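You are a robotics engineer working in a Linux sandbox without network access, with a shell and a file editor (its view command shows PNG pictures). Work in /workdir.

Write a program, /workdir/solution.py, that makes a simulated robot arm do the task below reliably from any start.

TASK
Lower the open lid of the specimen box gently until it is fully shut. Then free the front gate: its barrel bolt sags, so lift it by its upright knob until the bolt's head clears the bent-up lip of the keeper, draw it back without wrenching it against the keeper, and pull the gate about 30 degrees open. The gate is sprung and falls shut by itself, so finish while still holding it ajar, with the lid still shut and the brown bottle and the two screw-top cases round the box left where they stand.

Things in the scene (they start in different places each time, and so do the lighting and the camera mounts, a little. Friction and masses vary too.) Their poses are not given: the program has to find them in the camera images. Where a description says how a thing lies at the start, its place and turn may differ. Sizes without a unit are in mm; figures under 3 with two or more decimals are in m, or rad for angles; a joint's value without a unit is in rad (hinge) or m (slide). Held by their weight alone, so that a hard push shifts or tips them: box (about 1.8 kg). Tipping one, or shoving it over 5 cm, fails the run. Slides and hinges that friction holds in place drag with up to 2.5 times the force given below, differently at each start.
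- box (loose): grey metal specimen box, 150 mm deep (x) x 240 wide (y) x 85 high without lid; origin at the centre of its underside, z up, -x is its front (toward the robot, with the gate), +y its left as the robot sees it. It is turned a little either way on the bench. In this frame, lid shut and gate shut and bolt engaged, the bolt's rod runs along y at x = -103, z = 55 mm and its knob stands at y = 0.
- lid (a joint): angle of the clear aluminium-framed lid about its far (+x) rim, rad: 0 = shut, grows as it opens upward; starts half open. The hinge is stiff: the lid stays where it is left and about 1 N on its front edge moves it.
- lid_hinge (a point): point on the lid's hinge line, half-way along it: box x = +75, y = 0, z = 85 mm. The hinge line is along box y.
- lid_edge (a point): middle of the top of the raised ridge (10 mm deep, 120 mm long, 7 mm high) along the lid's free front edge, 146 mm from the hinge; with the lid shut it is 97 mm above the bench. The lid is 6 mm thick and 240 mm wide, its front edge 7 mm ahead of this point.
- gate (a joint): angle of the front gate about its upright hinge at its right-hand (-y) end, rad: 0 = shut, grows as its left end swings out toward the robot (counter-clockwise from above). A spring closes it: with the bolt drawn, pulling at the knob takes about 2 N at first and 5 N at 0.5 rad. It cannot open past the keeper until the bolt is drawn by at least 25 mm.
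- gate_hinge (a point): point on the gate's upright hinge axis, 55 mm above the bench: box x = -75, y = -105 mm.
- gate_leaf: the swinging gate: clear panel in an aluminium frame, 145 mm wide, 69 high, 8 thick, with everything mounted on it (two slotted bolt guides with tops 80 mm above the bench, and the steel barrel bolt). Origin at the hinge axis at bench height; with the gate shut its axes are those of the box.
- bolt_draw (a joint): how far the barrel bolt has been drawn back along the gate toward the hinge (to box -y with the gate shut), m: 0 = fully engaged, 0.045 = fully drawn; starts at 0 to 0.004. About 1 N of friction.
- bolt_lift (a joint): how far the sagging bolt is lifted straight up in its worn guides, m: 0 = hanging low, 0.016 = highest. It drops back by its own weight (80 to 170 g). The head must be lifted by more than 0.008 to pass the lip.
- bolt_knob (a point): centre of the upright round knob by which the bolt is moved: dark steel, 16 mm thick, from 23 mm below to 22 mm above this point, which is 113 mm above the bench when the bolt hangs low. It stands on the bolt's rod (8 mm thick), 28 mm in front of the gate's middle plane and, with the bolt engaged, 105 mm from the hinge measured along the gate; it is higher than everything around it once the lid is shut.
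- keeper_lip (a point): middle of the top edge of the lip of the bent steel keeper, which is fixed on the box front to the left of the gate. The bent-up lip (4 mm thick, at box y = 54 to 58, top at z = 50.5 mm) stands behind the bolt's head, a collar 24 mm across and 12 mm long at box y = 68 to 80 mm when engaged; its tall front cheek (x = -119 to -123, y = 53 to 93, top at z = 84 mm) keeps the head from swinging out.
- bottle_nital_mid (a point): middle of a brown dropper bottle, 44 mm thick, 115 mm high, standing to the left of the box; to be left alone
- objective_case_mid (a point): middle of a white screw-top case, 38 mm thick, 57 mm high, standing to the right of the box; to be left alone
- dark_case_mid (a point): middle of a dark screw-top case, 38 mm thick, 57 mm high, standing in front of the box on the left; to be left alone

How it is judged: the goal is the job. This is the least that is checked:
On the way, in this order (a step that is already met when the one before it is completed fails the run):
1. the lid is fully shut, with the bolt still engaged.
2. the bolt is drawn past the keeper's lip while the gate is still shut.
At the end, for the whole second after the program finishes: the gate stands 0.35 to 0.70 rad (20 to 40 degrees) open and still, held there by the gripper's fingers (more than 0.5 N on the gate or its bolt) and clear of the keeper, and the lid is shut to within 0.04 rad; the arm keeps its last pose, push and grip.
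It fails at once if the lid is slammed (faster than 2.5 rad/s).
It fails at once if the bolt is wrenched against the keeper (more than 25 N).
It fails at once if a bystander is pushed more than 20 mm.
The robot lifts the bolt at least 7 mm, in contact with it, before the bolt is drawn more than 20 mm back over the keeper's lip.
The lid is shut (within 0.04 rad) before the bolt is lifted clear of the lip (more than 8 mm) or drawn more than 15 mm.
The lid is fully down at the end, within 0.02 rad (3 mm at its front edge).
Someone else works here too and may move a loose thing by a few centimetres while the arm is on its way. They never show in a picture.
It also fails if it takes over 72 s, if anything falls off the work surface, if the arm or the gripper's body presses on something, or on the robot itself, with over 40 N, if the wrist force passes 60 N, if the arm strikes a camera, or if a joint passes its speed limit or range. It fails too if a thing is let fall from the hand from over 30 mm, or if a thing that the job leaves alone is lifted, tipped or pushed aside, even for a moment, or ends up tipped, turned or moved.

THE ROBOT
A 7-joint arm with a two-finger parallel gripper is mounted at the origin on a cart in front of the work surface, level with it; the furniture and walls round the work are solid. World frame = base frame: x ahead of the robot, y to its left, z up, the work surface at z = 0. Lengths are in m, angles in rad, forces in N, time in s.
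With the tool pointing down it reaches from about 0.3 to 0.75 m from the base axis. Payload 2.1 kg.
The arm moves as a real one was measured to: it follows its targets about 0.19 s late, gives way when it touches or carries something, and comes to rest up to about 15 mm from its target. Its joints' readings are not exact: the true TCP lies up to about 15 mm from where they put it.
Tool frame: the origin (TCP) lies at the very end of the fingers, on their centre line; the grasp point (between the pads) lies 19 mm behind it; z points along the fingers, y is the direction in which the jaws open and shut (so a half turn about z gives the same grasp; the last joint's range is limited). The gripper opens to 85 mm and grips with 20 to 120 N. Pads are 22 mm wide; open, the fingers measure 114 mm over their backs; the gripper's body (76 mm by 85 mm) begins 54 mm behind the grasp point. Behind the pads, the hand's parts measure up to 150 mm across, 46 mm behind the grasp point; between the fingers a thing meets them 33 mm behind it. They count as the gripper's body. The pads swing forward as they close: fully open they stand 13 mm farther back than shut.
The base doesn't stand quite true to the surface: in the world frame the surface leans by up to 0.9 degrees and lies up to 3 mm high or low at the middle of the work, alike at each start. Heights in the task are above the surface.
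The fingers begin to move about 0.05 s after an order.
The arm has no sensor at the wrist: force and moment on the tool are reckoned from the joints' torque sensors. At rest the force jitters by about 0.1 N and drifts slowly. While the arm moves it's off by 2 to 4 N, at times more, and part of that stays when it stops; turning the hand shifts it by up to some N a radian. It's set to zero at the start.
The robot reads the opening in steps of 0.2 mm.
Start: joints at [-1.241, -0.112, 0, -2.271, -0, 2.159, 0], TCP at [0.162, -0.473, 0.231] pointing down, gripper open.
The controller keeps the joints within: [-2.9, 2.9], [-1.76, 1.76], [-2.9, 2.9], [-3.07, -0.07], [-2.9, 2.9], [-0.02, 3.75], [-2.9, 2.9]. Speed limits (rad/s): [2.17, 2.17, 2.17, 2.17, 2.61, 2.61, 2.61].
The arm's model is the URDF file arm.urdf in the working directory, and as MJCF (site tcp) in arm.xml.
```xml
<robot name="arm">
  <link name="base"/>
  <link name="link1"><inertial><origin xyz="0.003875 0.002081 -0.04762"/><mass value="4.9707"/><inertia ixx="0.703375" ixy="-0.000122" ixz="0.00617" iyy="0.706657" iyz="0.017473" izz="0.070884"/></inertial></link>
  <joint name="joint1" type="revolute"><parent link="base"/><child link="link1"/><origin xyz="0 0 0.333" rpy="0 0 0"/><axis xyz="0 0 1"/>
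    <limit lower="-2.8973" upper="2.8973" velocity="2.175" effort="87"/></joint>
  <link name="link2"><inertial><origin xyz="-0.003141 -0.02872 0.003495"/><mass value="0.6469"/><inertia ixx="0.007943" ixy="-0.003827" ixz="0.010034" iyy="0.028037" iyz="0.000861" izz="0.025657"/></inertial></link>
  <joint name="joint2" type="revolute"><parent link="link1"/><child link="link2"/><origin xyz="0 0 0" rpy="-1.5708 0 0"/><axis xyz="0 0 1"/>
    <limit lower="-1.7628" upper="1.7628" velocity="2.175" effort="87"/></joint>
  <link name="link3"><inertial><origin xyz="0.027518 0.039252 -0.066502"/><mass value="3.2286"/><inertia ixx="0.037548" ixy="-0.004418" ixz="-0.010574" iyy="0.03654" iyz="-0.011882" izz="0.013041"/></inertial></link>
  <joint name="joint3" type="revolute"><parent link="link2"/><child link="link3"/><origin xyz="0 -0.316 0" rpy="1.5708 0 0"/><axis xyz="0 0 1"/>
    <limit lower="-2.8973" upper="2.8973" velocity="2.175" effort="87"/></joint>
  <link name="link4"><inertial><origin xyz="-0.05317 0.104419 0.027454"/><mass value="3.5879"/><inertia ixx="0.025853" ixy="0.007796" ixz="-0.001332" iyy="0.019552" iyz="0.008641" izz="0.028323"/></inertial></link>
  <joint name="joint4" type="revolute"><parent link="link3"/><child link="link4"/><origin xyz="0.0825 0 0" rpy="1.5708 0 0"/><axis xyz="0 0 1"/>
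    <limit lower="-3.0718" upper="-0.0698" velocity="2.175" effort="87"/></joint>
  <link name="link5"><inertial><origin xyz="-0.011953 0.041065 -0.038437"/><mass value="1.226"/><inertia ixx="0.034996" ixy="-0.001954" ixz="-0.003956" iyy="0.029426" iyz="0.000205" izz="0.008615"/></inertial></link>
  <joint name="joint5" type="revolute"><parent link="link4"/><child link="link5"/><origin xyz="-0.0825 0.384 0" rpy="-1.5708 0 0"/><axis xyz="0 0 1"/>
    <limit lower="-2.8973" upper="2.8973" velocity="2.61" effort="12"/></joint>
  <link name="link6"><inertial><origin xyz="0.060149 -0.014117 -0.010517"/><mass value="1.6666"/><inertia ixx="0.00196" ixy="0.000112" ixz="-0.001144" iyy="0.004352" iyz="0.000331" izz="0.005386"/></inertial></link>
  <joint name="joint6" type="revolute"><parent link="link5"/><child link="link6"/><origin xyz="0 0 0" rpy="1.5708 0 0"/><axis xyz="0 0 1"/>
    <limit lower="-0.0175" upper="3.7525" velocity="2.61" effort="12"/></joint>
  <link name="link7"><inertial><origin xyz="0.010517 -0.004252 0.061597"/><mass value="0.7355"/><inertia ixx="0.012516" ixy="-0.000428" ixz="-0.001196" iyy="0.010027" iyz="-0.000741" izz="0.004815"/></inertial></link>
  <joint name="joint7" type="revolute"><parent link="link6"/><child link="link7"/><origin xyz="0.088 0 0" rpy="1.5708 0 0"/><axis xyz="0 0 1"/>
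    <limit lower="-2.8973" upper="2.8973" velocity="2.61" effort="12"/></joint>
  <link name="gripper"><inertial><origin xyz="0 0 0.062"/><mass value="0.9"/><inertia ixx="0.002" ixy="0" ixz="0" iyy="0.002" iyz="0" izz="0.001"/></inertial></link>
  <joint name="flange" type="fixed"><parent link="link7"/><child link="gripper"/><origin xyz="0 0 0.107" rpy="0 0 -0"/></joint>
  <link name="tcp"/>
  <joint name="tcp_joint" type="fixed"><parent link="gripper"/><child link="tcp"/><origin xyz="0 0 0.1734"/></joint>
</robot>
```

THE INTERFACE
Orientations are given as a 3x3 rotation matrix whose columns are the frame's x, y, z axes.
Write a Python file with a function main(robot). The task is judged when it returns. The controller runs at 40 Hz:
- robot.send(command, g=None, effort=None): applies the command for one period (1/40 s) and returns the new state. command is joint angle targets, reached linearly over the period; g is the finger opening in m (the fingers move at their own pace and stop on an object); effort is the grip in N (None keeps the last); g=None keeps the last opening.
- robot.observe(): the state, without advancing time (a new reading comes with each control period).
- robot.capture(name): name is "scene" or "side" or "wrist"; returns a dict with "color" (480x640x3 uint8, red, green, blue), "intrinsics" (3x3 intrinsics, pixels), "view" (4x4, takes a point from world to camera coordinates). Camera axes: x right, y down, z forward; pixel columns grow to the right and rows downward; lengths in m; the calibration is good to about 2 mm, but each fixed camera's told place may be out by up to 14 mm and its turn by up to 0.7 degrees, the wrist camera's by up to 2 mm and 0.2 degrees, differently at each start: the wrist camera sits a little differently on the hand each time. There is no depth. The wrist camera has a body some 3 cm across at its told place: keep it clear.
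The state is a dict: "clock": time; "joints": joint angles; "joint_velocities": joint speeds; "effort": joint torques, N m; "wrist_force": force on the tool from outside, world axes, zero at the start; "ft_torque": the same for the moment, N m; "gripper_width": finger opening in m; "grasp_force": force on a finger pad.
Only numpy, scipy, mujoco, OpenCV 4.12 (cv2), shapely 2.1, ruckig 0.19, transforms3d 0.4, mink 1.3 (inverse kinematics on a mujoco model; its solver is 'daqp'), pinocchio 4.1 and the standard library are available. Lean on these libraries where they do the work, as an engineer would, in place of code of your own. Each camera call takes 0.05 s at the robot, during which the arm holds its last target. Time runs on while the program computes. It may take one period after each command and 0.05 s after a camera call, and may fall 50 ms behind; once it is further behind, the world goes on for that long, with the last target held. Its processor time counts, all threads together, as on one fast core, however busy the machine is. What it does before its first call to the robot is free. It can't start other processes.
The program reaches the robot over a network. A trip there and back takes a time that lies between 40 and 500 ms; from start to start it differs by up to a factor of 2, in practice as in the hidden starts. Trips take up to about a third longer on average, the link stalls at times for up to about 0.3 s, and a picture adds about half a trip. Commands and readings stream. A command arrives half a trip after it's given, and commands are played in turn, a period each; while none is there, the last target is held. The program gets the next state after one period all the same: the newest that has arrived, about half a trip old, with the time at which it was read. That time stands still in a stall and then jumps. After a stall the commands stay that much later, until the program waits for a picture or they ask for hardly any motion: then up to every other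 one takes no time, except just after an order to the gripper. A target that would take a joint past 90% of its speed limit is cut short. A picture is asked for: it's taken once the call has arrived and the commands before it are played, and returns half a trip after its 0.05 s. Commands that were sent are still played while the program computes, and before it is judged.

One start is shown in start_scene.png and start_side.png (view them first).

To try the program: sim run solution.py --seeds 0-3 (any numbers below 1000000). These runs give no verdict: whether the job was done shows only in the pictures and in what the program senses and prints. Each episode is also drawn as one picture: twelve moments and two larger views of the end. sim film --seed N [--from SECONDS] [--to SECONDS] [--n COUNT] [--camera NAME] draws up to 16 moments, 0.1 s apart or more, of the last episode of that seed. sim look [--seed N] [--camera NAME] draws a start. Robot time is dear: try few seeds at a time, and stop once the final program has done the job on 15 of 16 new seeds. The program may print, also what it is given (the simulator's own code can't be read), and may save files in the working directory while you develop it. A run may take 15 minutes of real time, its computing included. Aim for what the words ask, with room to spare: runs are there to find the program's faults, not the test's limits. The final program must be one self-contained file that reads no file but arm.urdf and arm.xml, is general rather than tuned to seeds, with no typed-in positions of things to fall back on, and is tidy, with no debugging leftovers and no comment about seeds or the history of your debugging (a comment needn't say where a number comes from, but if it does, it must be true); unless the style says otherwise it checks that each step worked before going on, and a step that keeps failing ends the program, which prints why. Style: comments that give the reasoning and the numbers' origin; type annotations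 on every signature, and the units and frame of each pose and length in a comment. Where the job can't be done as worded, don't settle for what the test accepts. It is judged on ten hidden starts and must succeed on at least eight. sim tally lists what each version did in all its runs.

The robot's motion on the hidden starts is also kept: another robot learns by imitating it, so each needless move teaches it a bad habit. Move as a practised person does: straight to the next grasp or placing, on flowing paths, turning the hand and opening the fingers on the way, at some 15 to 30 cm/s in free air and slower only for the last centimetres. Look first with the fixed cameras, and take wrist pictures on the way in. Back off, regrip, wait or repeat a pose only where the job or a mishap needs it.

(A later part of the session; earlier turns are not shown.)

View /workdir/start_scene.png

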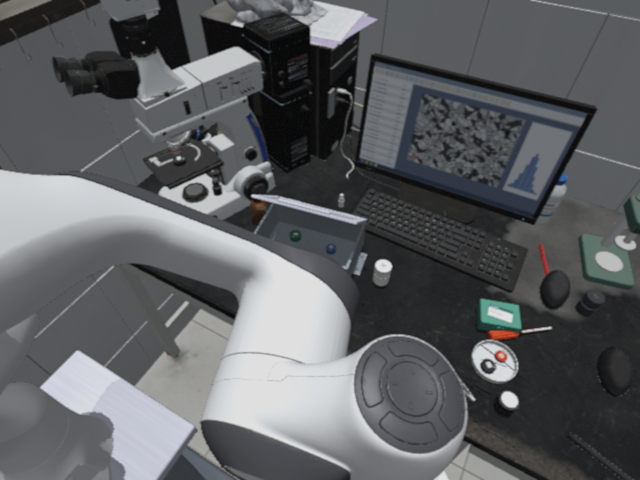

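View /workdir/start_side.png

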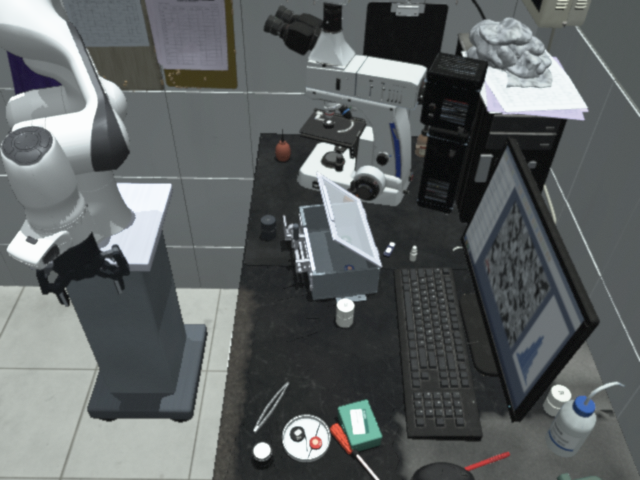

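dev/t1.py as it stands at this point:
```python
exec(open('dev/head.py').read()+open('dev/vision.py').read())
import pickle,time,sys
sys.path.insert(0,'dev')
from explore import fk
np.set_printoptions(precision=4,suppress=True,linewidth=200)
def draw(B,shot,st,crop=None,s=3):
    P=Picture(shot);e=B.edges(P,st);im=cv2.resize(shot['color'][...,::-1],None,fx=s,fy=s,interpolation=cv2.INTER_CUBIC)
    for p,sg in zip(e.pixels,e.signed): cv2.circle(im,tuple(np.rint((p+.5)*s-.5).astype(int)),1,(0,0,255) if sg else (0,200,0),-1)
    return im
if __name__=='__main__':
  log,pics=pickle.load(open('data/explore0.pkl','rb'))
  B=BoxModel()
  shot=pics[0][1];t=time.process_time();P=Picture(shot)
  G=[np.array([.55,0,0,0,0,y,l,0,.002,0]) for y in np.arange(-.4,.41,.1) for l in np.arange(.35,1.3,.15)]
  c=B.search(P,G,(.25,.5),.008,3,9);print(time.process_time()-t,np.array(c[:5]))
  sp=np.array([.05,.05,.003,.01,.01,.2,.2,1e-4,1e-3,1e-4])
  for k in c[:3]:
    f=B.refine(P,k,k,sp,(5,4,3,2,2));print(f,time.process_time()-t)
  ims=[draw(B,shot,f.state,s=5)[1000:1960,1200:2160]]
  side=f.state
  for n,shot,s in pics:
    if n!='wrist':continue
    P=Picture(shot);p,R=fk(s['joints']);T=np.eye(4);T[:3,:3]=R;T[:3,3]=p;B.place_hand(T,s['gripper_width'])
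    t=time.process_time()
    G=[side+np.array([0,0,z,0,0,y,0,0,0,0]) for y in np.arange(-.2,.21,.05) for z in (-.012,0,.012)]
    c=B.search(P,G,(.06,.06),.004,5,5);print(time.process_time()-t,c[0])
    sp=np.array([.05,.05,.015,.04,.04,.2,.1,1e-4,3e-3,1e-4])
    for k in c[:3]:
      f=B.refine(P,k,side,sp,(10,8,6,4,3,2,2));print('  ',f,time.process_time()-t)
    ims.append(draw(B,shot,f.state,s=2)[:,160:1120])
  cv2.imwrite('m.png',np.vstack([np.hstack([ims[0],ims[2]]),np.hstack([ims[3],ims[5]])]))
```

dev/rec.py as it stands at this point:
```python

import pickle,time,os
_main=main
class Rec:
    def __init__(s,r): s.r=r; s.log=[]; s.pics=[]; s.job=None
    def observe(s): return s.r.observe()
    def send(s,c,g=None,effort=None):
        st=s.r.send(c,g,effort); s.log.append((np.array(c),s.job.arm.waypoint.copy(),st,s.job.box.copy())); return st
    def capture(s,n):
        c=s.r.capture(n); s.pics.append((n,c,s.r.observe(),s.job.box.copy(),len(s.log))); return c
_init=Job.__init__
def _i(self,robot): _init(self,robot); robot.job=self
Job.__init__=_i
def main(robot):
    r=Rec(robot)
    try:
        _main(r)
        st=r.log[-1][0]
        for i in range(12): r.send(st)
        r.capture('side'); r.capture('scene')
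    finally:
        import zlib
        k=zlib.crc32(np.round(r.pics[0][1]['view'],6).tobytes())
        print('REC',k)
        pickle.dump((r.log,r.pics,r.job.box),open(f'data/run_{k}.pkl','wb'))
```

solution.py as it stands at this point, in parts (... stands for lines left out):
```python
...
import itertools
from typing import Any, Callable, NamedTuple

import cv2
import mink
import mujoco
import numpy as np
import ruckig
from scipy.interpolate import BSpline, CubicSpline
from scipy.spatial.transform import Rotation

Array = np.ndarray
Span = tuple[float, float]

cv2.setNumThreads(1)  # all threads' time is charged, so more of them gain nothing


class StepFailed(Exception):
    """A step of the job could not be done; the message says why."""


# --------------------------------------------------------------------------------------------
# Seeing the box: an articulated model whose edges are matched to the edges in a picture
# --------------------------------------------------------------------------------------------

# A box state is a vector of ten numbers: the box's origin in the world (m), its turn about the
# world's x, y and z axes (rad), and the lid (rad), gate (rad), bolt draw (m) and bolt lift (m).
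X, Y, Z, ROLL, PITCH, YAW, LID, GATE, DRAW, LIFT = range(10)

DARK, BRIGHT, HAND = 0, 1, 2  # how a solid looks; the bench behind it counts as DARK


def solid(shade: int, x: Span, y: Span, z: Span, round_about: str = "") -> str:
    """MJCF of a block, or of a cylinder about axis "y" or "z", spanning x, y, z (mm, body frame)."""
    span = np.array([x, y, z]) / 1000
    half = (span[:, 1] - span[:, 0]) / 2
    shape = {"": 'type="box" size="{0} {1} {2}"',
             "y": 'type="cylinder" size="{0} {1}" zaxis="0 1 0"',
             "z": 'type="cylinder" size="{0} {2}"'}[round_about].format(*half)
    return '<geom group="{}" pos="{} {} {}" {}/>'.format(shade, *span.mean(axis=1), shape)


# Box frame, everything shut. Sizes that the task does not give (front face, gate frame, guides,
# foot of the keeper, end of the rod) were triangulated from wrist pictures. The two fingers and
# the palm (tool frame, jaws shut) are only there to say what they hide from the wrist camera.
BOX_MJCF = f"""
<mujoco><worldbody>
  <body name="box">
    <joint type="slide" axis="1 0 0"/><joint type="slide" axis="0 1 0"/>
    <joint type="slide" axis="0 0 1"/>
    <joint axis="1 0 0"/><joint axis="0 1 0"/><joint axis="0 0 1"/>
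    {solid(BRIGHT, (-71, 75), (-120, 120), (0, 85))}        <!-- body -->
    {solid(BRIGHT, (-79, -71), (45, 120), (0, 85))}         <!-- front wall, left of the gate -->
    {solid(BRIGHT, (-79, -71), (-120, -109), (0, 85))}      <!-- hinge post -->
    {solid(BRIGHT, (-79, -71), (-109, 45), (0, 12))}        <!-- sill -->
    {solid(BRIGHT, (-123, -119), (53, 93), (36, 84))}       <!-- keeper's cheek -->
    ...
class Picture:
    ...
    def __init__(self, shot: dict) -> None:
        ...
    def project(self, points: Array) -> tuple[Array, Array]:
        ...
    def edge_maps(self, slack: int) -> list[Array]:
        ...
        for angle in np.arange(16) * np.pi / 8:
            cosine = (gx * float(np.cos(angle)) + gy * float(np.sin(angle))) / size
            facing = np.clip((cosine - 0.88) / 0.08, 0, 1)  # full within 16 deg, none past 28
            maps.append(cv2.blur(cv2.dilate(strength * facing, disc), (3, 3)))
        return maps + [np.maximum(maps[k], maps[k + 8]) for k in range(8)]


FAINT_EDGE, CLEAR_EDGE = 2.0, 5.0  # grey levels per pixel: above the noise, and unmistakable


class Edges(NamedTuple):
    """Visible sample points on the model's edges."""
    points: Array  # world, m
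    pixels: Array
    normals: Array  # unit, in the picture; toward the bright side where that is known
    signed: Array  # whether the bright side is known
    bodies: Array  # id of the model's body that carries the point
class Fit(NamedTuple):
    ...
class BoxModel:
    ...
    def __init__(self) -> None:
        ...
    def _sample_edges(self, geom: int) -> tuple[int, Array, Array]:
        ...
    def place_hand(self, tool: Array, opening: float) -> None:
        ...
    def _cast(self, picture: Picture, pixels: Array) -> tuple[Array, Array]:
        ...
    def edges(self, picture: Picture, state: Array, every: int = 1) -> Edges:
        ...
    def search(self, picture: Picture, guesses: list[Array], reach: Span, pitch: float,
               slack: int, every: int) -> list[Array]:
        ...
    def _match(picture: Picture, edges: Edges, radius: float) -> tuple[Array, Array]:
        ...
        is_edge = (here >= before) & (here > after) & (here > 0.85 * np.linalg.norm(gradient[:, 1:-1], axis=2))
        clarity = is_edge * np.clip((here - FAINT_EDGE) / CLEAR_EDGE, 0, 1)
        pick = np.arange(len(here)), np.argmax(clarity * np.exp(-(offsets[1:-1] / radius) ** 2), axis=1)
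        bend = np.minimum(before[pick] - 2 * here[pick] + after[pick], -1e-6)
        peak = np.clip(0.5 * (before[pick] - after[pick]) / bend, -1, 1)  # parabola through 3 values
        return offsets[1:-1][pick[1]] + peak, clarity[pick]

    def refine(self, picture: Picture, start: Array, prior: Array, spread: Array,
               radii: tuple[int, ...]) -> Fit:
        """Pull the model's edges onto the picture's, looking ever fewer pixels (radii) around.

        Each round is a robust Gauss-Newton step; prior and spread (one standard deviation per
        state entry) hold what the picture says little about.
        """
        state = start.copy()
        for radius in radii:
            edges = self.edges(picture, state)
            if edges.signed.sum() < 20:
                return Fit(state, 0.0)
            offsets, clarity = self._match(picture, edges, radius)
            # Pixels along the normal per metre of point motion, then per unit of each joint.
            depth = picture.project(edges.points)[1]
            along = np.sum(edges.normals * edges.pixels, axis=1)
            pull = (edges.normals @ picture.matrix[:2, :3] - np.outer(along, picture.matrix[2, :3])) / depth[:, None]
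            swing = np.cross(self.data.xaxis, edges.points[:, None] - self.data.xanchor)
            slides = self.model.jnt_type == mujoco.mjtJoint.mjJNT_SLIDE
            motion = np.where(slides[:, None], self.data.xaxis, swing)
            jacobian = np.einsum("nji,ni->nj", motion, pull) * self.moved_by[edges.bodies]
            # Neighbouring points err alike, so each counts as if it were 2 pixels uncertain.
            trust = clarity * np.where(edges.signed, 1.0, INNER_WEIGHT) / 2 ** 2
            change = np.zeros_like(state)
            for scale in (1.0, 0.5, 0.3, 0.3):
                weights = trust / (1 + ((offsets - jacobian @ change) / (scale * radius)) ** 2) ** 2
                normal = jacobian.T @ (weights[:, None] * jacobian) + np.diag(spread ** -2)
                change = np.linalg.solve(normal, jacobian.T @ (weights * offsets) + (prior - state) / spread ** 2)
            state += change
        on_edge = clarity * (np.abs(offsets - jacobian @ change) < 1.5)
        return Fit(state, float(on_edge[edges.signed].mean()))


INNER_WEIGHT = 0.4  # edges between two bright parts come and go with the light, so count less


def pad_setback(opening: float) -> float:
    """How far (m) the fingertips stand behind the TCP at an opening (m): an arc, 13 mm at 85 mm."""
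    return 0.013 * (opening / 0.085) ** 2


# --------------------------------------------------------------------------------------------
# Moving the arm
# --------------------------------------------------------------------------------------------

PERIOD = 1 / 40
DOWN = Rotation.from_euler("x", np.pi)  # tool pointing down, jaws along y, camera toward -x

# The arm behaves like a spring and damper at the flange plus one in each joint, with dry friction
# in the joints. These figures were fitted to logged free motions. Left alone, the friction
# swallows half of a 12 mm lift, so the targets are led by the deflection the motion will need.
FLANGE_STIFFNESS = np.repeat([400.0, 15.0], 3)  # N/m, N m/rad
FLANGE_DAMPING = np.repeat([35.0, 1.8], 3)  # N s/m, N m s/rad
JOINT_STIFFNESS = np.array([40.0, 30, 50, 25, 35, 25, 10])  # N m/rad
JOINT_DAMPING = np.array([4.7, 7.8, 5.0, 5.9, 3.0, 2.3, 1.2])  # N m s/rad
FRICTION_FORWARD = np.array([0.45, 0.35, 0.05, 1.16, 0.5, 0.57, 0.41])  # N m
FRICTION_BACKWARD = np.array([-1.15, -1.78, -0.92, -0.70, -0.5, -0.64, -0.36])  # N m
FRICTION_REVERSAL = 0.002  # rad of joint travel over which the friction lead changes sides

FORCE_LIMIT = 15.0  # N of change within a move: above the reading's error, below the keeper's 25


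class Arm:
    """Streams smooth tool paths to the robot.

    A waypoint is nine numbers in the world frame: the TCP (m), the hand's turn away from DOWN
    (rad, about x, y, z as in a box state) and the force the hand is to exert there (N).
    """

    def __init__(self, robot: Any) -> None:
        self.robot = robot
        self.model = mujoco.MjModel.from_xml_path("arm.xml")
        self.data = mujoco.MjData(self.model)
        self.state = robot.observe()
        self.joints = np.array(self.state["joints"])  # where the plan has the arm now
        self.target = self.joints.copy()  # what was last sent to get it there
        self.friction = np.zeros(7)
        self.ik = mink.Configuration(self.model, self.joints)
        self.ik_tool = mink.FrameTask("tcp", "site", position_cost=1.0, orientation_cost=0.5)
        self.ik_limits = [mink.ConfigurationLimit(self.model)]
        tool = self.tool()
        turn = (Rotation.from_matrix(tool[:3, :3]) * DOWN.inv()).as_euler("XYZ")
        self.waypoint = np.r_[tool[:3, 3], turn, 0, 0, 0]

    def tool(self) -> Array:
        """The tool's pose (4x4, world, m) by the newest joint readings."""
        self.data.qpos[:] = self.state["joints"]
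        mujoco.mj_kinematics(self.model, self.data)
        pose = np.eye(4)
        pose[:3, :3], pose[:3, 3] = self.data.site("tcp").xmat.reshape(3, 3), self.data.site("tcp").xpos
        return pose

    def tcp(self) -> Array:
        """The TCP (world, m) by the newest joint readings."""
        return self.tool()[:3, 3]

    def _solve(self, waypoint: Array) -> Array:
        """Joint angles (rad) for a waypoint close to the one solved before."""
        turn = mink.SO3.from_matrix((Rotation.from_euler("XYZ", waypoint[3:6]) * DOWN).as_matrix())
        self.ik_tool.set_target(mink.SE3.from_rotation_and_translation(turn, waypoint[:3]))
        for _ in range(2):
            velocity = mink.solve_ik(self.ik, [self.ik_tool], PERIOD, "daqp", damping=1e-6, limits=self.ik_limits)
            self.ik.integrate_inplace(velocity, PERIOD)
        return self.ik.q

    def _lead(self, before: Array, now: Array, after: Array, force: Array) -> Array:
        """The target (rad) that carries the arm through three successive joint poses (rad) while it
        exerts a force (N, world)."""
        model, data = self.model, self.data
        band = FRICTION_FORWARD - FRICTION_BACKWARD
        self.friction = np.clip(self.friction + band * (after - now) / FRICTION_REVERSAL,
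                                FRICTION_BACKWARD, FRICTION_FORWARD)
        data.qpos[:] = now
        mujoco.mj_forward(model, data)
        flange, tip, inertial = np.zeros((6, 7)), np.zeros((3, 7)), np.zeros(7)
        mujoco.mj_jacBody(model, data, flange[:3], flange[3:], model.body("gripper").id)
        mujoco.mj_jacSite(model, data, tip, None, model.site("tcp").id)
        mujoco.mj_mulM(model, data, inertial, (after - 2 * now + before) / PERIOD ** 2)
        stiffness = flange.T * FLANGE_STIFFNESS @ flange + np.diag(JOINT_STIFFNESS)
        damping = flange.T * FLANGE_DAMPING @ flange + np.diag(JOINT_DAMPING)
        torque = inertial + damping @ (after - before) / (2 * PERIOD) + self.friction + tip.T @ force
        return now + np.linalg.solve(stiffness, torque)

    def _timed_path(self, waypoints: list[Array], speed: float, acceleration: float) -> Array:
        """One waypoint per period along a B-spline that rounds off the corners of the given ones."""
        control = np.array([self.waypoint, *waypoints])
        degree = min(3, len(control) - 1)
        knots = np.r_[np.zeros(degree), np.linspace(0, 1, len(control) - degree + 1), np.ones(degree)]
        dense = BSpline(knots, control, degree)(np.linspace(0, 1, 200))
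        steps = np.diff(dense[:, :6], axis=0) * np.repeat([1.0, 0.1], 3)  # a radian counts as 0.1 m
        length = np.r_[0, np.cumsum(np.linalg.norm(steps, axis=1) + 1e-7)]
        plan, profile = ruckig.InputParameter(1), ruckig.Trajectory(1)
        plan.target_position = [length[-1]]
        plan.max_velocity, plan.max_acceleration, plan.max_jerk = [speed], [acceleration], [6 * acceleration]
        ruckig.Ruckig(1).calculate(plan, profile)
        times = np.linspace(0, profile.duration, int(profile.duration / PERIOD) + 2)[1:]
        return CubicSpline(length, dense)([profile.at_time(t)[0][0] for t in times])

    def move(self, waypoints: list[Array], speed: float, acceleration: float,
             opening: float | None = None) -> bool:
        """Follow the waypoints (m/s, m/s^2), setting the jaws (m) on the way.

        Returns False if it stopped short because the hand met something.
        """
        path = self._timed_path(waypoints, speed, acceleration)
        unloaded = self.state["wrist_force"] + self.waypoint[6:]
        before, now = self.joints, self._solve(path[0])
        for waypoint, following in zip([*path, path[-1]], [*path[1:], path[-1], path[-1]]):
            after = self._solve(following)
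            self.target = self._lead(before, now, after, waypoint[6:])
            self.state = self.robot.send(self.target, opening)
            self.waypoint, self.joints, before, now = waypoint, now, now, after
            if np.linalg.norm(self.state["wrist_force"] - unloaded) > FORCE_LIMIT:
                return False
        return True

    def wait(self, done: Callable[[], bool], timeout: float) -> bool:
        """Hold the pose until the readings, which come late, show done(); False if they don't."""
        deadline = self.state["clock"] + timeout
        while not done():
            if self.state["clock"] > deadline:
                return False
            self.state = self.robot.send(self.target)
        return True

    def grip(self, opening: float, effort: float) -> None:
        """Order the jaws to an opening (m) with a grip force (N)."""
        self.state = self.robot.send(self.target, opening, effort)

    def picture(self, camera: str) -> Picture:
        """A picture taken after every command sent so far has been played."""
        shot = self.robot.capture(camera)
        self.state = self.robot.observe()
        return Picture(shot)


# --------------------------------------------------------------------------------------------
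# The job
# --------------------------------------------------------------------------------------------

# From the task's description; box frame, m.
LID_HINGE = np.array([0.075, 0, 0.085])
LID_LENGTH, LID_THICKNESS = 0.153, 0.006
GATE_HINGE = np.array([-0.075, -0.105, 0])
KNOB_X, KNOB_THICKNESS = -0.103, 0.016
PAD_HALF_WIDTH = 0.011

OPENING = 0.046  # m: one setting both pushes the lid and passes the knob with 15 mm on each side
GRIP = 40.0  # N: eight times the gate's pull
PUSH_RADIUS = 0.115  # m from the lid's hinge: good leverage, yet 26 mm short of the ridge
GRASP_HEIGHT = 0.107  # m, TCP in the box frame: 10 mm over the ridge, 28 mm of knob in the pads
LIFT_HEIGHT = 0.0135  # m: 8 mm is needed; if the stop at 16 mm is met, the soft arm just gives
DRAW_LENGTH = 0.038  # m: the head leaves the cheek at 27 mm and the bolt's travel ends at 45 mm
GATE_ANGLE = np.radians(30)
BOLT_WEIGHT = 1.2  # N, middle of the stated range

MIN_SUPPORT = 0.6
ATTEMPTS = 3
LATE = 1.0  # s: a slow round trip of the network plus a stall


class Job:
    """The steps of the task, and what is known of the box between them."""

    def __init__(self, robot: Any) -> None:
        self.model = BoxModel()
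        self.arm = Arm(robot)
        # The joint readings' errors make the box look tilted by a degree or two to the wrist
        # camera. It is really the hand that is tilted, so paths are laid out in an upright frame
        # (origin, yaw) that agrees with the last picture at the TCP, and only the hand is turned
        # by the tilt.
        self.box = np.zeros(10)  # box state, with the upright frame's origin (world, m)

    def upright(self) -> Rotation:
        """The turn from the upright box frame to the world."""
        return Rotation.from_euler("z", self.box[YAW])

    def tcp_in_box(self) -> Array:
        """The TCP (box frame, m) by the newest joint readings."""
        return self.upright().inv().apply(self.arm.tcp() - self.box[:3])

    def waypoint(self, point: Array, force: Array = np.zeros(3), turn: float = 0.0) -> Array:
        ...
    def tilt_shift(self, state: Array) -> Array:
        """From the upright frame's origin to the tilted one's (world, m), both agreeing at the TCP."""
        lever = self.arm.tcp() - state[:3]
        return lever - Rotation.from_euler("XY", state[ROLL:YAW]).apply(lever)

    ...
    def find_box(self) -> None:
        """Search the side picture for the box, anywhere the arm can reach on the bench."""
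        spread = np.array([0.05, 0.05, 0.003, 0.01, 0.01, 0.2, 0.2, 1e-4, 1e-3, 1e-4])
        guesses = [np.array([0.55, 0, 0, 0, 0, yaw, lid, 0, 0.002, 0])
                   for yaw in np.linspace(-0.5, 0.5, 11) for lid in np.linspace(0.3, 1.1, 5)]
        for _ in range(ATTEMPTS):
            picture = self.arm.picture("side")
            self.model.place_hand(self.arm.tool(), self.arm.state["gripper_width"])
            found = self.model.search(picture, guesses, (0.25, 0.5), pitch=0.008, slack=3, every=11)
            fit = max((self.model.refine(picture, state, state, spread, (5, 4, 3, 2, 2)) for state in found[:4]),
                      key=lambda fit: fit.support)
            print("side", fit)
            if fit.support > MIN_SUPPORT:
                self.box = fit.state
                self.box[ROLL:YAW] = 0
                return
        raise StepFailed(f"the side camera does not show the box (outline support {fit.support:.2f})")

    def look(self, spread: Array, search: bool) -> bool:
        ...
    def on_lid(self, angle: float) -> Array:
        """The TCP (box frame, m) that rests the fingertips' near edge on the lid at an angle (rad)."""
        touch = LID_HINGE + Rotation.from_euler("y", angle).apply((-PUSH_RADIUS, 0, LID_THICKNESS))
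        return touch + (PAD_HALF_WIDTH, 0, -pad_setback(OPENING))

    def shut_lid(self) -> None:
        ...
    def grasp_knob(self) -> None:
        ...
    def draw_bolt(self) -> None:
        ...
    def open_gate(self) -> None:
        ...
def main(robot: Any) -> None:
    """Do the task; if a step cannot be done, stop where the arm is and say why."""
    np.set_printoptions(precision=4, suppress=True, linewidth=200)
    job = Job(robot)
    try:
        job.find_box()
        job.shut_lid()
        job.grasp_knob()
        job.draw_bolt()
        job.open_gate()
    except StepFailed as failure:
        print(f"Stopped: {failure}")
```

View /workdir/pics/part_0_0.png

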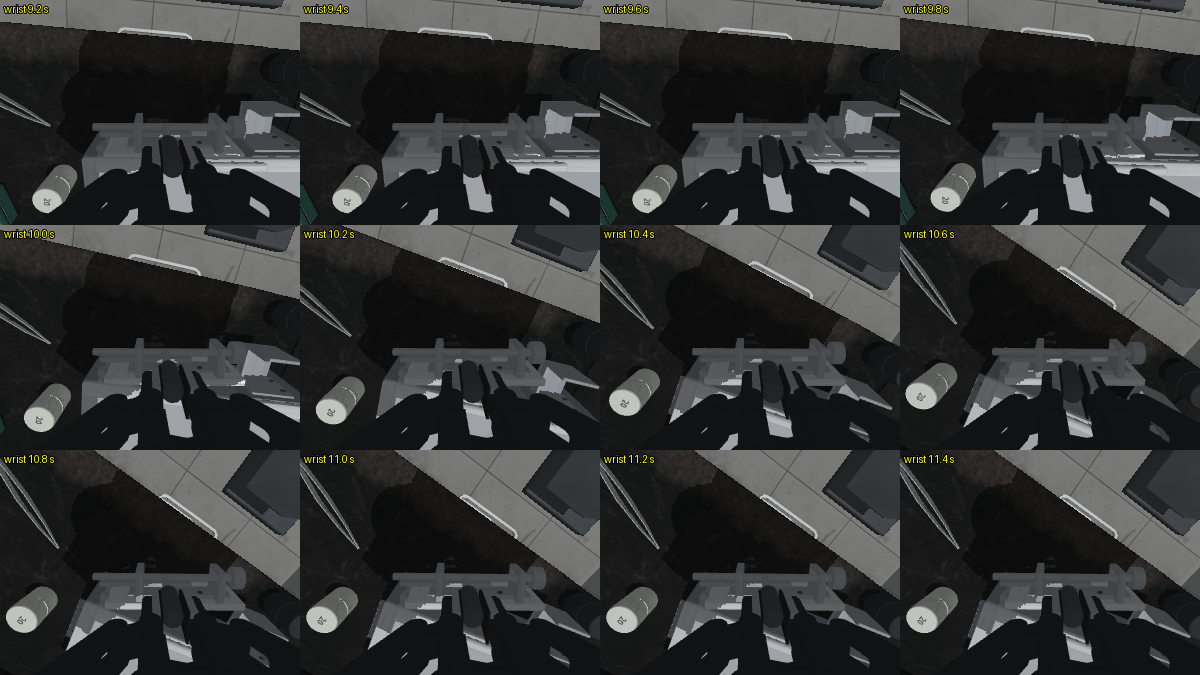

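```bash
cd /workdir; python - <<'E'
s=open('dev/vision.py').read()
s=s.replace('''    {solid(BRIGHT, (-123, -119), (53''','''    {solid(BRIGHT, (-25, 45), (-139, -120), (0, 3))}        <!-- foot -->
    {solid(BRIGHT, (-123, -119), (53''')
s=s.replace('''(front face, gate frame, guides,
# foot of the keeper, end of the rod) were triangulated from wrist pictures. The two fingers and
# the palm''','''(front face, foot, gate frame,
# guides, keeper's floor, end of the rod) were measured in camera pictures. The two fingers and
# the palm''')
s=s.replace('''start: Array, prior: Array, spread: Array,
               radii: tuple[int, ...]) -> Fit:''','''start: Array, spread: Array, radii: tuple[int, ...]) -> Fit:''').replace('(prior - state)','(start - state)')
s=s.replace('''prior and spread (one standard deviation per
        state entry) hold what the picture says little about.''','''spread (one standard deviation per state entry)
        holds near the start whatever the picture says little about.''')
s=s.replace('''FAINT_EDGE, CLEAR_EDGE = 2.0, 5.0  # grey levels per pixel: above the noise, and unmistakable


''','').replace('''INNER_WEIGHT = 0.4  # edges between two bright parts come and go with the light, so count less


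''','')
s=s.replace('''counts as DARK
''','''counts as DARK
FAINT_EDGE, CLEAR_EDGE = 2.0, 5.0  # grey levels per pixel: the noise floor, and a full edge above it
INNER_WEIGHT = 0.4  # edges between two bright parts come and go with the light, so count less
''')
open('dev/vision.py','w').write(s)

s=open('dev/motion.py').read()
s=s[:s.index('# --------------------------------------------------------------------------------------------\n# The job')]
s=s.replace('''    A waypoint is nine numbers in the world frame: the TCP (m), the hand's turn away from DOWN
    (rad, about x, y, z as in a box state) and the force the hand is to exert there (N).''','''    A waypoint is twelve numbers in the world frame: the TCP (m), the hand's turn away from DOWN
    (rad, about x, y, z as in a box state), and the force (N) and moment (N m) to exert there.''')
a=s.index('        self.joints = np.array(self.state');b=s.index('    def tool(self)')
s=s[:a]+'''        self.ik = mink.Configuration(self.model)
        self.ik_tool = mink.FrameTask("tcp", "site", position_cost=1.0, orientation_cost=0.5)
        self.ik_limits = [mink.ConfigurationLimit(self.model)]
        self._start_from_readings()

    def _start_from_readings(self) -> None:
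        """Begin the plan anew, at rest and unloaded, where the readings have the arm."""
        self.joints = np.array(self.state["joints"])  # rad, where the plan has the arm now
        self.target = self.joints.copy()  # rad, what is sent to keep it there
        self.friction = np.zeros(7)  # N m
        self.ik.update(self.joints)
        tool = self.tool()
        turn = (Rotation.from_matrix(tool[:3, :3]) * DOWN.inv()).as_euler("XYZ")
        self.waypoint = np.r_[tool[:3, 3], turn, np.zeros(6)]

'''+s[b:]
s=s.replace('after: Array, force: Array)','after: Array, wrench: Array)').replace('exerts a force (N, world)','exerts a force and moment at the TCP (N, N m, world)')
s=s.replace('np.zeros((3, 7))','np.zeros((6, 7))').replace('data, tip, None,','data, tip[:3], tip[3:],').replace('tip.T @ force','tip.T @ wrench')
s=s.replace('''+ self.waypoint[6:]
''','''+ self.waypoint[6:9]
''').replace('''> FORCE_LIMIT:
''','''> FORCE_LIMIT:
                self._start_from_readings()
                self.state = self.robot.send(self.target)
''').replace("if it stopped short because the hand met something.","if the hand met something; the arm then stops pushing and stays where it is.")
open('dev/motion.py','w').write(s)
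E
cat > dev/job.py <<'E'
# --------------------------------------------------------------------------------------------
# The job
# --------------------------------------------------------------------------------------------

# From the task's description; box frame, m.
LID_HINGE = np.array([0.075, 0, 0.085])
LID_LENGTH, LID_THICKNESS = 0.153, 0.006
GATE_HINGE = np.array([-0.075, -0.105, 0])
KNOB_X, KNOB_THICKNESS = -0.103, 0.016
PAD_HALF_WIDTH = 0.011

OPENING = 0.046  # m: one setting both pushes the lid and passes the knob with 15 mm on each side
PUSH_RADIUS = 0.115  # m from the lid's hinge: good leverage, yet 26 mm short of the ridge
LID_DRAG = 2.0  # N at that radius, of the 1.3 to 3.3 N that the stated friction allows
LID_PRESS = 6.0  # N: well above that drag, so fingers that stall under it are on a seated lid
GRASP_HEIGHT = 0.107  # m, TCP in the box frame: 10 mm over the ridge, 28 mm of knob in the pads
GRIP = 80.0  # N: the round knob must not twist in the pads under the gate's spring
BOLT_WEIGHT, BOLT_DRAG = 1.2, 1.5  # N, near the middle of the stated ranges
LIFT_HEIGHT = 0.0135  # m: 8 mm is needed; if the stop at 16 mm is met, the soft arm just gives
DRAW_LENGTH = 0.038  # m: the head leaves the cheek at 27 mm and the bolt's travel ends at 45 mm
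GATE_ANGLE = np.radians(30)
GATE_PRELOAD, GATE_SPRING = 0.14, 0.42  # N m, N m/rad: the stated 2 N and 5 N at a 70 mm lever

# How far a box state may be out before a picture (one standard deviation, in the state's order).
ON_BENCH = np.array([0.05, 0.05, 0.003, 0.01, 0.01, 0.2, 0.2, 1e-4, 0.001, 1e-4])
FROM_ABOVE = np.array([0.05, 0.05, 0.012, 0.03, 0.03, 0.2, 0.05, 1e-4, 0.003, 1e-4])
ON_THE_LID = np.array([0.05, 0.05, 0.004, 0.01, 0.01, 0.2, 0.002, 1e-4, 0.003, 1e-4])
KNOB_IN_HAND = np.array([0.01, 0.01, 0.002, 0.005, 0.005, 0.05, 0.002, 0.05, 0.005, 0.003])
MIN_SUPPORT = 0.6  # right fits show some 0.7 to 0.95 of their outline

ATTEMPTS = 3
LATE = 1.0  # s: a slow round trip of the network plus a stall


def variants(state: Array, changes: dict[int, Array]) -> list[Array]:
    """The box state with every combination of the changes (m or rad) added to the named entries."""
    states = np.tile(state, (int(np.prod([len(c) for c in changes.values()])), 1))
    states[:, list(changes)] += list(itertools.product(*changes.values()))
    return list(states)


class Job:
    """The steps of the task, and what is known of the box between them.

    The errors of the joint readings make the box look tilted by a degree or two to the wrist
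    camera. It is mostly the hand that is tilted, so paths are laid out in an upright box frame
    that agrees with the last picture at the TCP, and only the hand is turned by the tilt.
    """

    def __init__(self, robot: Any) -> None:
        self.model = BoxModel()
        self.arm = Arm(robot)
        self.box = np.zeros(10)  # box state, its origin that of the upright frame (world, m)

    def upright(self) -> Rotation:
        """The turn from the upright box frame to the world."""
        return Rotation.from_euler("z", self.box[YAW])

    def in_box(self, point: Array) -> Array:
        """A world point (m) in the box frame (m)."""
        return self.upright().inv().apply(point - self.box[:3])

    def tcp(self) -> Array:
        """The TCP (box frame, m) by the newest joint readings."""
        return self.in_box(self.arm.tcp())

    def waypoint(self, point: ArrayLike, force: ArrayLike = (0, 0, 0),
                 turn: float = 0.0, twist: float = 0.0) -> Array:
        """The arm's waypoint for a TCP (m) and force (N) in the box frame, with the hand turned
        (rad) and twisting (N m) about the upright."""
        return np.r_[self.box[:3] + self.upright().apply(point), self.box[ROLL:YAW + 1] + (0, 0, turn),
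                     self.upright().apply(force), 0, 0, twist]

    # ---- Looking

    def tilt_shift(self, state: Array) -> Array:
        """From the upright frame's origin to the tilted one's (world, m), both agreeing at the TCP."""
        lever = self.arm.tcp() - state[:3]
        return lever - Rotation.from_euler("XY", state[ROLL:YAW]).apply(lever)

    def picture(self, camera: str) -> tuple[Picture, Array]:
        """A picture, and the box state that the wrist camera should now see."""
        picture = self.arm.picture(camera)
        self.model.place_hand(self.arm.tool(), self.arm.state["gripper_width"])
        expected = self.box.copy()
        expected[:3] += self.tilt_shift(expected)
        return picture, expected

    def adopt(self, picture: Picture, starts: list[Array], spread: Array, radii: tuple[int, ...]) -> bool:
        """Refine each start and take the best as the box state; False if the picture bears none out."""
        fit = max((self.model.refine(picture, start, spread, radii) for start in starts),
                  key=lambda fit: fit.support)
        if fit.support < MIN_SUPPORT:
            print(f"The picture shows only {fit.support:.0%} of the box's outline.")
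            return False
        self.box = fit.state
        self.box[:3] -= self.tilt_shift(fit.state)
        return True

    def find_box(self) -> None:
        """Search the side picture for the box, over all the bench within the arm's reach.

        The arm stands in the scene camera's way at the start, so that one is not used.
        """
        middle_of_reach = np.array([0.55, 0, 0, 0, 0, 0, 0, 0, 0, 0])
        guesses = variants(middle_of_reach, {YAW: np.linspace(-0.5, 0.5, 11), LID: np.linspace(0.3, 1.1, 5)})
        for _ in range(ATTEMPTS):
            picture, _ = self.picture("side")
            found = self.model.search(picture, guesses, (0.25, 0.5), pitch=0.008, slack=3, every=11)
            if self.adopt(picture, found[:4], ON_BENCH, (5, 4, 3, 2, 2)):
                return
        raise StepFailed("the side camera does not show the box")

    def look_from_above(self, lid_changes: Array) -> bool:
        """Find the box again with the wrist camera: it may have been moved, the side camera and
        the joint readings are each out by a centimetre or two, and the lid by lid_changes (rad)."""
        picture, expected = self.picture("wrist")
        guesses = variants(expected, {Z: np.linspace(-0.012, 0.012, 3), YAW: np.linspace(-0.2, 0.2, 9),
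                                      LID: lid_changes})
        found = self.model.search(picture, guesses, (0.08, 0.08), pitch=0.004, slack=5, every=7)
        return self.adopt(picture, found[:3], FROM_ABOVE, (10, 8, 6, 4, 3, 2, 2))

    def look_from_lid(self) -> bool:
        """Place the box and its knob exactly, from the fingers' place on or just over the shut lid."""
        picture, expected = self.picture("wrist")
        guesses = variants(expected, {YAW: np.linspace(-0.16, 0.16, 9)})
        found = self.model.search(picture, guesses, (0.05, 0.05), pitch=0.002, slack=5, every=4)
        return self.adopt(picture, found[:2], ON_THE_LID, (12, 9, 6, 4, 3, 2, 2))

    def look_at_gate(self, slips: ArrayLike) -> bool:
        """Measure bolt and gate with the knob in hand. The hand fixes where the gate is, so what
        may be wrong is that the box has slipped round the gate's hinge, by one of slips (rad)."""
        picture, expected = self.picture("wrist")
        hinge = self.upright().apply(GATE_HINGE)
        starts = []
        for slip in slips:
            start = expected.copy()
            start[:3] += hinge - Rotation.from_euler("z", slip).apply(hinge)
            start[[YAW, GATE]] += slip, -slip
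            starts.append(start)
        return self.adopt(picture, starts, KNOB_IN_HAND, (12, 9, 6, 4, 3, 2, 2))

    # ---- The lid

    @staticmethod
    def on_lid(angle: float) -> Array:
        """The TCP (box frame, m) that rests the fingertips' near edge on the lid at an angle (rad)."""
        touch = LID_HINGE + Rotation.from_euler("y", angle).apply((-PUSH_RADIUS, 0, LID_THICKNESS))
        return touch + (PAD_HALF_WIDTH, 0, -pad_setback(OPENING))

    def sweep_lid(self) -> bool:
        """From above the lid, hook over its edge and push it down; True if it is then seated."""
        angle = max(self.box[LID], 0.1)
        hook = self.on_lid(angle + 0.22)  # 25 mm clear of the lid, so that it is met square on
        path = [self.waypoint((hook[0], 0, max(self.tcp()[2] - 0.01, hook[2]))), self.waypoint(hook)]
        for a in np.linspace(angle, 0.06, 6):
            path.append(self.waypoint(self.on_lid(a), -LID_DRAG * np.array([np.sin(a), 0, np.cos(a)])))
        path.append(self.waypoint(self.on_lid(0.0), (0, 0, -LID_PRESS)))
        # 0.14 m/s turns the lid at 1.2 rad/s, half of a slam, and the last 5 cm are spent braking.
        self.arm.move(path, 0.14, 0.2)
        self.box[LID] = 0.0
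        if not self.look_from_lid():
            return False
        # A lid that is nearly shut looks shut from above, so the test is by touch: the picture must
        # put the pressing fingertips on the panel at its shut height, give or take the camera's
        # 2 mm and the pads' shape.
        miss = self.tcp() - self.on_lid(0.0)
        print(f"Fingertips {miss[2] * 1000:+.1f} mm from the shut lid's top.")
        return abs(miss[2]) < 0.005 and -0.02 < miss[0] < 0.04 and abs(miss[1]) < 0.08

    def shut_lid(self) -> None:
        """Go above the open lid, look, and push it shut."""
        opened = self.box[LID]
        # Box frame, m: 5 cm over the lid's edge, and near enough for the camera to see the keeper.
        above = np.array([-0.02, 0, LID_HINGE[2] + LID_LENGTH * np.sin(opened) + 0.05])
        goal = self.waypoint(above)
        midway = (self.arm.waypoint + goal) / 2
        midway[2] = max(midway[2], goal[2])  # gain the height early
        self.arm.move([midway, goal], 0.3, 0.8, OPENING)
        lid_changes = np.zeros(1)
        for attempt in range(ATTEMPTS):
            if attempt:
                # After a mishap the lid may be at any angle, and the hand must rise before it crosses.
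                self.arm.move([self.waypoint((*self.tcp()[:2], above[2])), self.waypoint(above)], 0.2, 0.5)
                self.box[LID], lid_changes = 0.0, np.arange(0, opened + 0.2, 0.1)
            if self.look_from_above(lid_changes) and self.sweep_lid():
                return
        raise StepFailed("the lid could not be seen or would not shut")

    # ---- The bolt and the gate

    def grasp_knob(self) -> None:
        """Slide the open fingers from the lid, over its ridge, to either side of the knob, and grip."""
        for attempt in range(ATTEMPTS):
            if attempt:
                self.arm.set_jaws(OPENING, GRIP)
                self.arm.wait(lambda: self.arm.state["gripper_width"] > OPENING - 0.005, LATE)
                self.arm.move([self.waypoint(self.on_lid(0.0) + (0, 0, 0.025))], 0.1, 0.3)
                if not self.look_from_lid():
                    continue
            knob = np.array([KNOB_X, -self.box[DRAW], GRASP_HEIGHT])
            x, y, _ = self.tcp()
            over = GRASP_HEIGHT + 0.006
            path = [(x, y, over), (max(x - 0.02, -0.065), knob[1], over), knob]
            if not self.arm.move([self.waypoint(point) for point in path], 0.15, 0.4):
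                continue
            if not self.arm.wait(lambda: np.linalg.norm(self.tcp() - knob) < 0.008, LATE):
                continue
            self.arm.set_jaws(0.0, GRIP)
            if self.arm.wait(self.holding, 2 * LATE):
                return
        raise StepFailed("the fingers did not close on the knob")

    def holding(self) -> bool:
        """Whether the pads squeeze something as thick as the knob (they give by a millimetre or two)."""
        state = self.arm.state
        return state["grasp_force"] > GRIP / 2 and abs(state["gripper_width"] - KNOB_THICKNESS) < 0.005

    def lift_bolt(self, low: float) -> None:
        """Raise the bolt clear of the lip; low is the TCP's height (box frame, m) with it hanging."""
        goal = np.array([*self.tcp()[:2], low + LIFT_HEIGHT])
        for _ in range(ATTEMPTS):
            self.arm.move([self.waypoint(goal, (0, 0, BOLT_WEIGHT))], 0.05, 0.25)
            if self.arm.wait(lambda: self.tcp()[2] - low > 0.0105, LATE):
                return
            goal[2] += min(low + LIFT_HEIGHT - self.tcp()[2], 0.004)  # what joint friction has kept back
        raise StepFailed("the bolt would not lift")

    def draw_bolt(self) -> None:
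        """Lift the bolt and draw it out of the keeper, the gate staying shut."""
        for _ in range(ATTEMPTS):
            zero = self.tcp() - (0, -self.box[DRAW], self.box[LIFT])  # TCP with the bolt low and home
            self.lift_bolt(zero[2])
            drawn = self.in_box(self.arm.waypoint[:3])
            drawn[1] = zero[1] - DRAW_LENGTH
            # Should the head catch, the arm's give of about 0.5 N/mm keeps the pull below 25 N.
            self.arm.move([self.waypoint(drawn, (0, -BOLT_DRAG, BOLT_WEIGHT))], 0.06, 0.25)
            self.arm.wait(lambda: self.tcp()[1] - drawn[1] < 0.02, LATE)
            self.box[DRAW], self.box[LIFT] = DRAW_LENGTH, LIFT_HEIGHT
            if not (self.look_at_gate([0.0]) and self.holding()):
                raise StepFailed("the bolt was lost from sight or from the fingers while being drawn")
            print(f"Bolt lifted {self.box[LIFT] * 1000:.1f} mm and drawn {self.box[DRAW] * 1000:.1f} mm.")
            if self.box[DRAW] > 0.032:
                return
        raise StepFailed("the bolt would not come out of the keeper")

    def open_gate(self) -> None:
        """Swing the gate open round its hinge, the hand turning with it, and come to rest.

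        The spring is taken up by twisting the knob rather than by tugging it: a tug of 5 N can drag
        the box over the bench, and the same moment as a pure twist loads its footing half as much.
        """
        start = 0.0
        for _ in range(ATTEMPTS):
            lever = self.tcp() - GATE_HINGE
            turn = self.arm.waypoint[5] - self.box[YAW]
            path = [self.waypoint(GATE_HINGE + Rotation.from_euler("z", a - start).apply(lever),
                                  (0, 0, BOLT_WEIGHT), turn + a - start, GATE_PRELOAD + GATE_SPRING * a)
                    for a in np.linspace(start, GATE_ANGLE, 7)[1:]]
            if not self.arm.move(path, 0.08, 0.25):
                raise StepFailed("the gate is stuck")
            self.box[GATE] = GATE_ANGLE
            if not (self.look_at_gate([0.0, 0.05, 0.1, 0.15]) and self.holding()):
                raise StepFailed("the gate was lost from sight or from the fingers while being opened")
            start = self.box[GATE]
            print(f"Gate {np.degrees(start):.1f} degrees open.")
            if abs(start - GATE_ANGLE) < np.radians(4):
                self.arm.wait(lambda: np.abs(self.arm.state["joint_velocities"]).max() < 0.01, LATE)
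                return
        raise StepFailed("the gate does not come to 30 degrees")


def main(robot: Any) -> None:
    """Do the task; if a step cannot be done, stop where the arm is and say why."""
    job = Job(robot)
    try:
        job.find_box()
        job.shut_lid()
        job.grasp_knob()
        job.draw_bolt()
        job.open_gate()
        print("Done: holding the gate ajar.")
    except StepFailed as failure:
        print(f"Stopped: {failure}.")
E
sed -i 's/def grip(self/def set_jaws(self/' dev/motion.py
sed -i 's/^from scipy.interpolate/from numpy.typing import ArrayLike\nfrom scipy.interpolate/' dev/head.py
cat > dev/build.sh <<'E'
cat dev/head.py dev/vision.py dev/motion.py dev/job.py > solution.py; cat solution.py dev/rec.py > dev/recorded.py
E
python - <<'E'
s=open('dev/rec.py').read()
s=s.replace("def main(robot):","""_ad=Job.adopt
def _a(self,pic,starts,spread,radii):
    np.set_printoptions(precision=4,suppress=True,linewidth=200)
    old=self.box.copy(); ok=_ad(self,pic,starts,spread,radii)
    st=self.box.copy(); st[:3]+=self.tilt_shift(st); e=self.model.edges(pic,st); o,c=self.model._match(pic,e,2)
    print(' %.2f'%self.arm.state['clock'],self.box,'sup %.2f'%(c*(abs(o)<1.5))[e.signed].mean(),'d',((self.box-old)[[0,1,2,5]]*1e3).round(1),'tcp',(self.tcp()*1e3).round(1),self.arm.state['wrist_force'].round(1))
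    return ok
Job.adopt=_a
def main(robot):""")
s=s.replace("""        for i in range(12): r.send(st)
        r.capture('side'); r.capture('scene')""","""        for i in range(36): r.send(st)
        r.capture('side')""")
open('dev/rec.py','w').write(s)
E
sh dev/build.sh; sim run dev/recorded.py --seeds 0-3
```

```text
seed 0: ran (13.75 s, 0.7 s of it while the program computed)
  peaks (forces smoothed over 0.04 s; joint_speed as a share of its limit): {'wrist_N': 11.53, 'joint_speed': 0.28}
  printed:
     0.22 [ 0.5632 -0.293  -0.0006  0.0033 -0.0001  0.0872  0.6854  0.     -0.0001  0.    ] sup 0.80 d [ 563.2 -293.    -0.6   87.2] tcp [-415.3 -144.7  232.4] [-0. -0.  0.]
     2.90 [ 0.5735 -0.3001  0.0081 -0.0316 -0.0166  0.0862  0.6996  0.      0.0011 -0.    ] sup 0.88 d [10.3 -7.1  8.7 -1. ] tcp [-29.    9.8 223.4] [-5.2 -2.3 -1.6]
     5.59 [ 0.5767 -0.2987  0.0078 -0.0345 -0.0256  0.0924  0.0001  0.      0.0016  0.    ] sup 0.81 d [ 3.2  1.4 -0.2  6.2] tcp [-28.2   1.1  89.1] [-6.4 -2.2  1.6]
    Fingertips +1.9 mm from the shut lid's top.
     9.47 [ 0.5753 -0.2987  0.0074 -0.0341 -0.0254  0.0913  0.0003 -0.003   0.0367  0.0131] sup 0.93 d [-1.4 -0.  -0.4 -1.1] tcp [-103.3  -39.6  120.9] [-6.  -0.7 -1.5]
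    Bolt lifted 13.1 mm and drawn 36.7 mm.
     11.09 [ 0.5732 -0.2984  0.0057 -0.0343 -0.0262  0.0961  0.0003  0.482   0.0388  0.0138] sup 0.80 d [-2.1  0.4 -1.7  4.8] tcp [-130.5  -61.3  122.2] [-5.8 -2.9 -2. ]
    Gate 27.6 degrees open.
    Done: holding the gate ajar.
    REC 3950035411
seed 1: ran (14.42 s, 0.71 s of it while the program computed)
  peaks (forces smoothed over 0.04 s; joint_speed as a share of its limit): {'wrist_N': 11.32, 'joint_speed': 0.28}
  printed:
     0.28 [ 0.6077 -0.1753 -0.0014  0.001  -0.0006  0.1481  0.5568 -0.      0.     -0.    ] sup 0.82 d [ 607.7 -175.3   -1.4  148.1] tcp [-484.7 -229.1  233.2] [-0.1  0.  -0.1]
     3.38 [ 0.6091 -0.1704  0.0083 -0.0203 -0.0148  0.1574  0.5739 -0.      0.0006 -0.    ] sup 0.86 d [1.4 4.9 9.7 9.3] tcp [-21.9  -3.  206.4] [1.3 5.  0.1]
     5.88 [ 0.6109 -0.1681  0.0076 -0.022  -0.0266  0.1625  0.0001  0.      0.0015 -0.    ] sup 0.81 d [ 1.8  2.2 -0.7  5.2] tcp [-29.    0.4  89.2] [-0.3  5.4  8.8]
    Fingertips +2.0 mm from the shut lid's top.
     9.92 [ 0.6095 -0.1683  0.0067 -0.0217 -0.0262  0.1622  0.0003 -0.0014  0.0386  0.0146] sup 0.89 d [-1.3 -0.2 -0.9 -0.4] tcp [-103.5  -39.5  122.5] [0.3 6.9 0.5]
    Bolt lifted 14.6 mm and drawn 38.6 mm.
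     11.63 [ 0.6077 -0.1661  0.0045 -0.0207 -0.0279  0.2065  0.0003  0.4603  0.0404  0.016 ] sup 0.78 d [-1.8  2.2 -2.2 44.3] tcp [-130.   -60.4  125.8] [ 3.5  4.9 -1. ]
    Gate 26.4 degrees open.
    Done: holding the gate ajar.
    REC 810528077
seed 2: ran (13.46 s, 0.66 s of it while the program computed)
  peaks (forces smoothed over 0.04 s; joint_speed as a share of its limit): {'wrist_N': 11.17, 'joint_speed': 0.29}
  printed:
     0.20 [ 0.5759 -0.2459 -0.0005  0.0043 -0.0037 -0.1652  0.6862  0.      0.0002 -0.    ] sup 0.86 d [ 575.9 -245.9   -0.5 -165.2] tcp [-370.8 -292.4  232.3] [-0.1 -0.2 -0.2]
     2.92 [ 0.5707 -0.2632  0.0074 -0.0256 -0.0118 -0.1817  0.689   0.      0.0024 -0.    ] sup 0.65 d [ -5.3 -17.3   7.9 -16.5] tcp [-18.   19.3 224.4] [ 1.3 -0.2  1.2]
     5.50 [ 0.5729 -0.2614  0.0065 -0.0342 -0.0229 -0.175  -0.      0.      0.0021  0.    ] sup 0.82 d [ 2.2  1.8 -0.8  6.7] tcp [-27.6   0.4  90.1] [-1.3  0.2  3.8]
    Fingertips +2.9 mm from the shut lid's top.
     9.24 [ 0.5719 -0.2611  0.0054 -0.0347 -0.0228 -0.1775  0.     -0.0047  0.0394  0.0148] sup 0.91 d [-1.   0.3 -1.1 -2.5] tcp [-103.   -42.5  122.4] [ 0.9  1.3 -1.9]
    Bolt lifted 14.8 mm and drawn 39.4 mm.
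     10.83 [ 0.5697 -0.2599  0.0041 -0.0341 -0.0238 -0.1673  0.      0.4869  0.0427  0.0152] sup 0.84 d [-2.3  1.2 -1.3 10.3] tcp [-128.8  -64.8  123.5] [ 0.9  0.9 -1.9]
    Gate 27.9 degrees open.
    Done: holding the gate ajar.
    REC 860691172
seed 3: ran (13.45 s, 0.7 s of it while the program computed)
  peaks (forces smoothed over 0.04 s; joint_speed as a share of its limit): {'wrist_N': 11.29, 'joint_speed': 0.28}
  printed:
     0.23 [ 0.5795 -0.2482 -0.0023 -0.0034 -0.0024 -0.0034  0.4589 -0.     -0.      0.    ] sup 0.76 d [ 579.5 -248.2   -2.3   -3.4] tcp [-416.6 -226.6  234.2] [-0.2  0.   0. ]
     3.01 [ 0.5744 -0.2474  0.0084 -0.0281 -0.0163  0.0029  0.4896  0.      0.0006  0.    ] sup 0.69 d [-5.2  0.8 10.8  6.3] tcp [-14.6   1.  192.4] [-0.6 -2.4 -1.5]
     5.28 [ 0.5763 -0.246   0.0075 -0.0321 -0.0267  0.0075  0.     -0.      0.0014  0.    ] sup 0.84 d [ 1.9  1.4 -0.9  4.6] tcp [-28.7   1.   88.8] [-1.8  0.5  5.5]
    Fingertips +1.6 mm from the shut lid's top.
     9.12 [ 0.5749 -0.2459  0.0072 -0.0323 -0.0264  0.0061  0.0002 -0.0041  0.0377  0.0132] sup 0.89 d [-1.4  0.1 -0.3 -1.3] tcp [-103.4  -40.3  121.3] [-1.5  2.4 -4.2]
    Bolt lifted 13.2 mm and drawn 37.7 mm.
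     10.76 [ 0.5729 -0.2459  0.0053 -0.0313 -0.0271  0.014   0.0002  0.489   0.0402  0.0144] sup 0.81 d [-2.   0.  -1.8  7.9] tcp [-130.5  -62.3  122.5] [-2.3  0.4 -3.9]
    Gate 28.0 degrees open.
    Done: holding the gate ajar.
    REC 467438513
seed 0 drawn, picture: /workdir/pics/film_8_0.png
seed 1 drawn, picture: /workdir/pics/film_8_1.png
seed 2 drawn, picture: /workdir/pics/film_8_2.png
seed 3 drawn, picture: /workdir/pics/film_8_3.png
4 run
```

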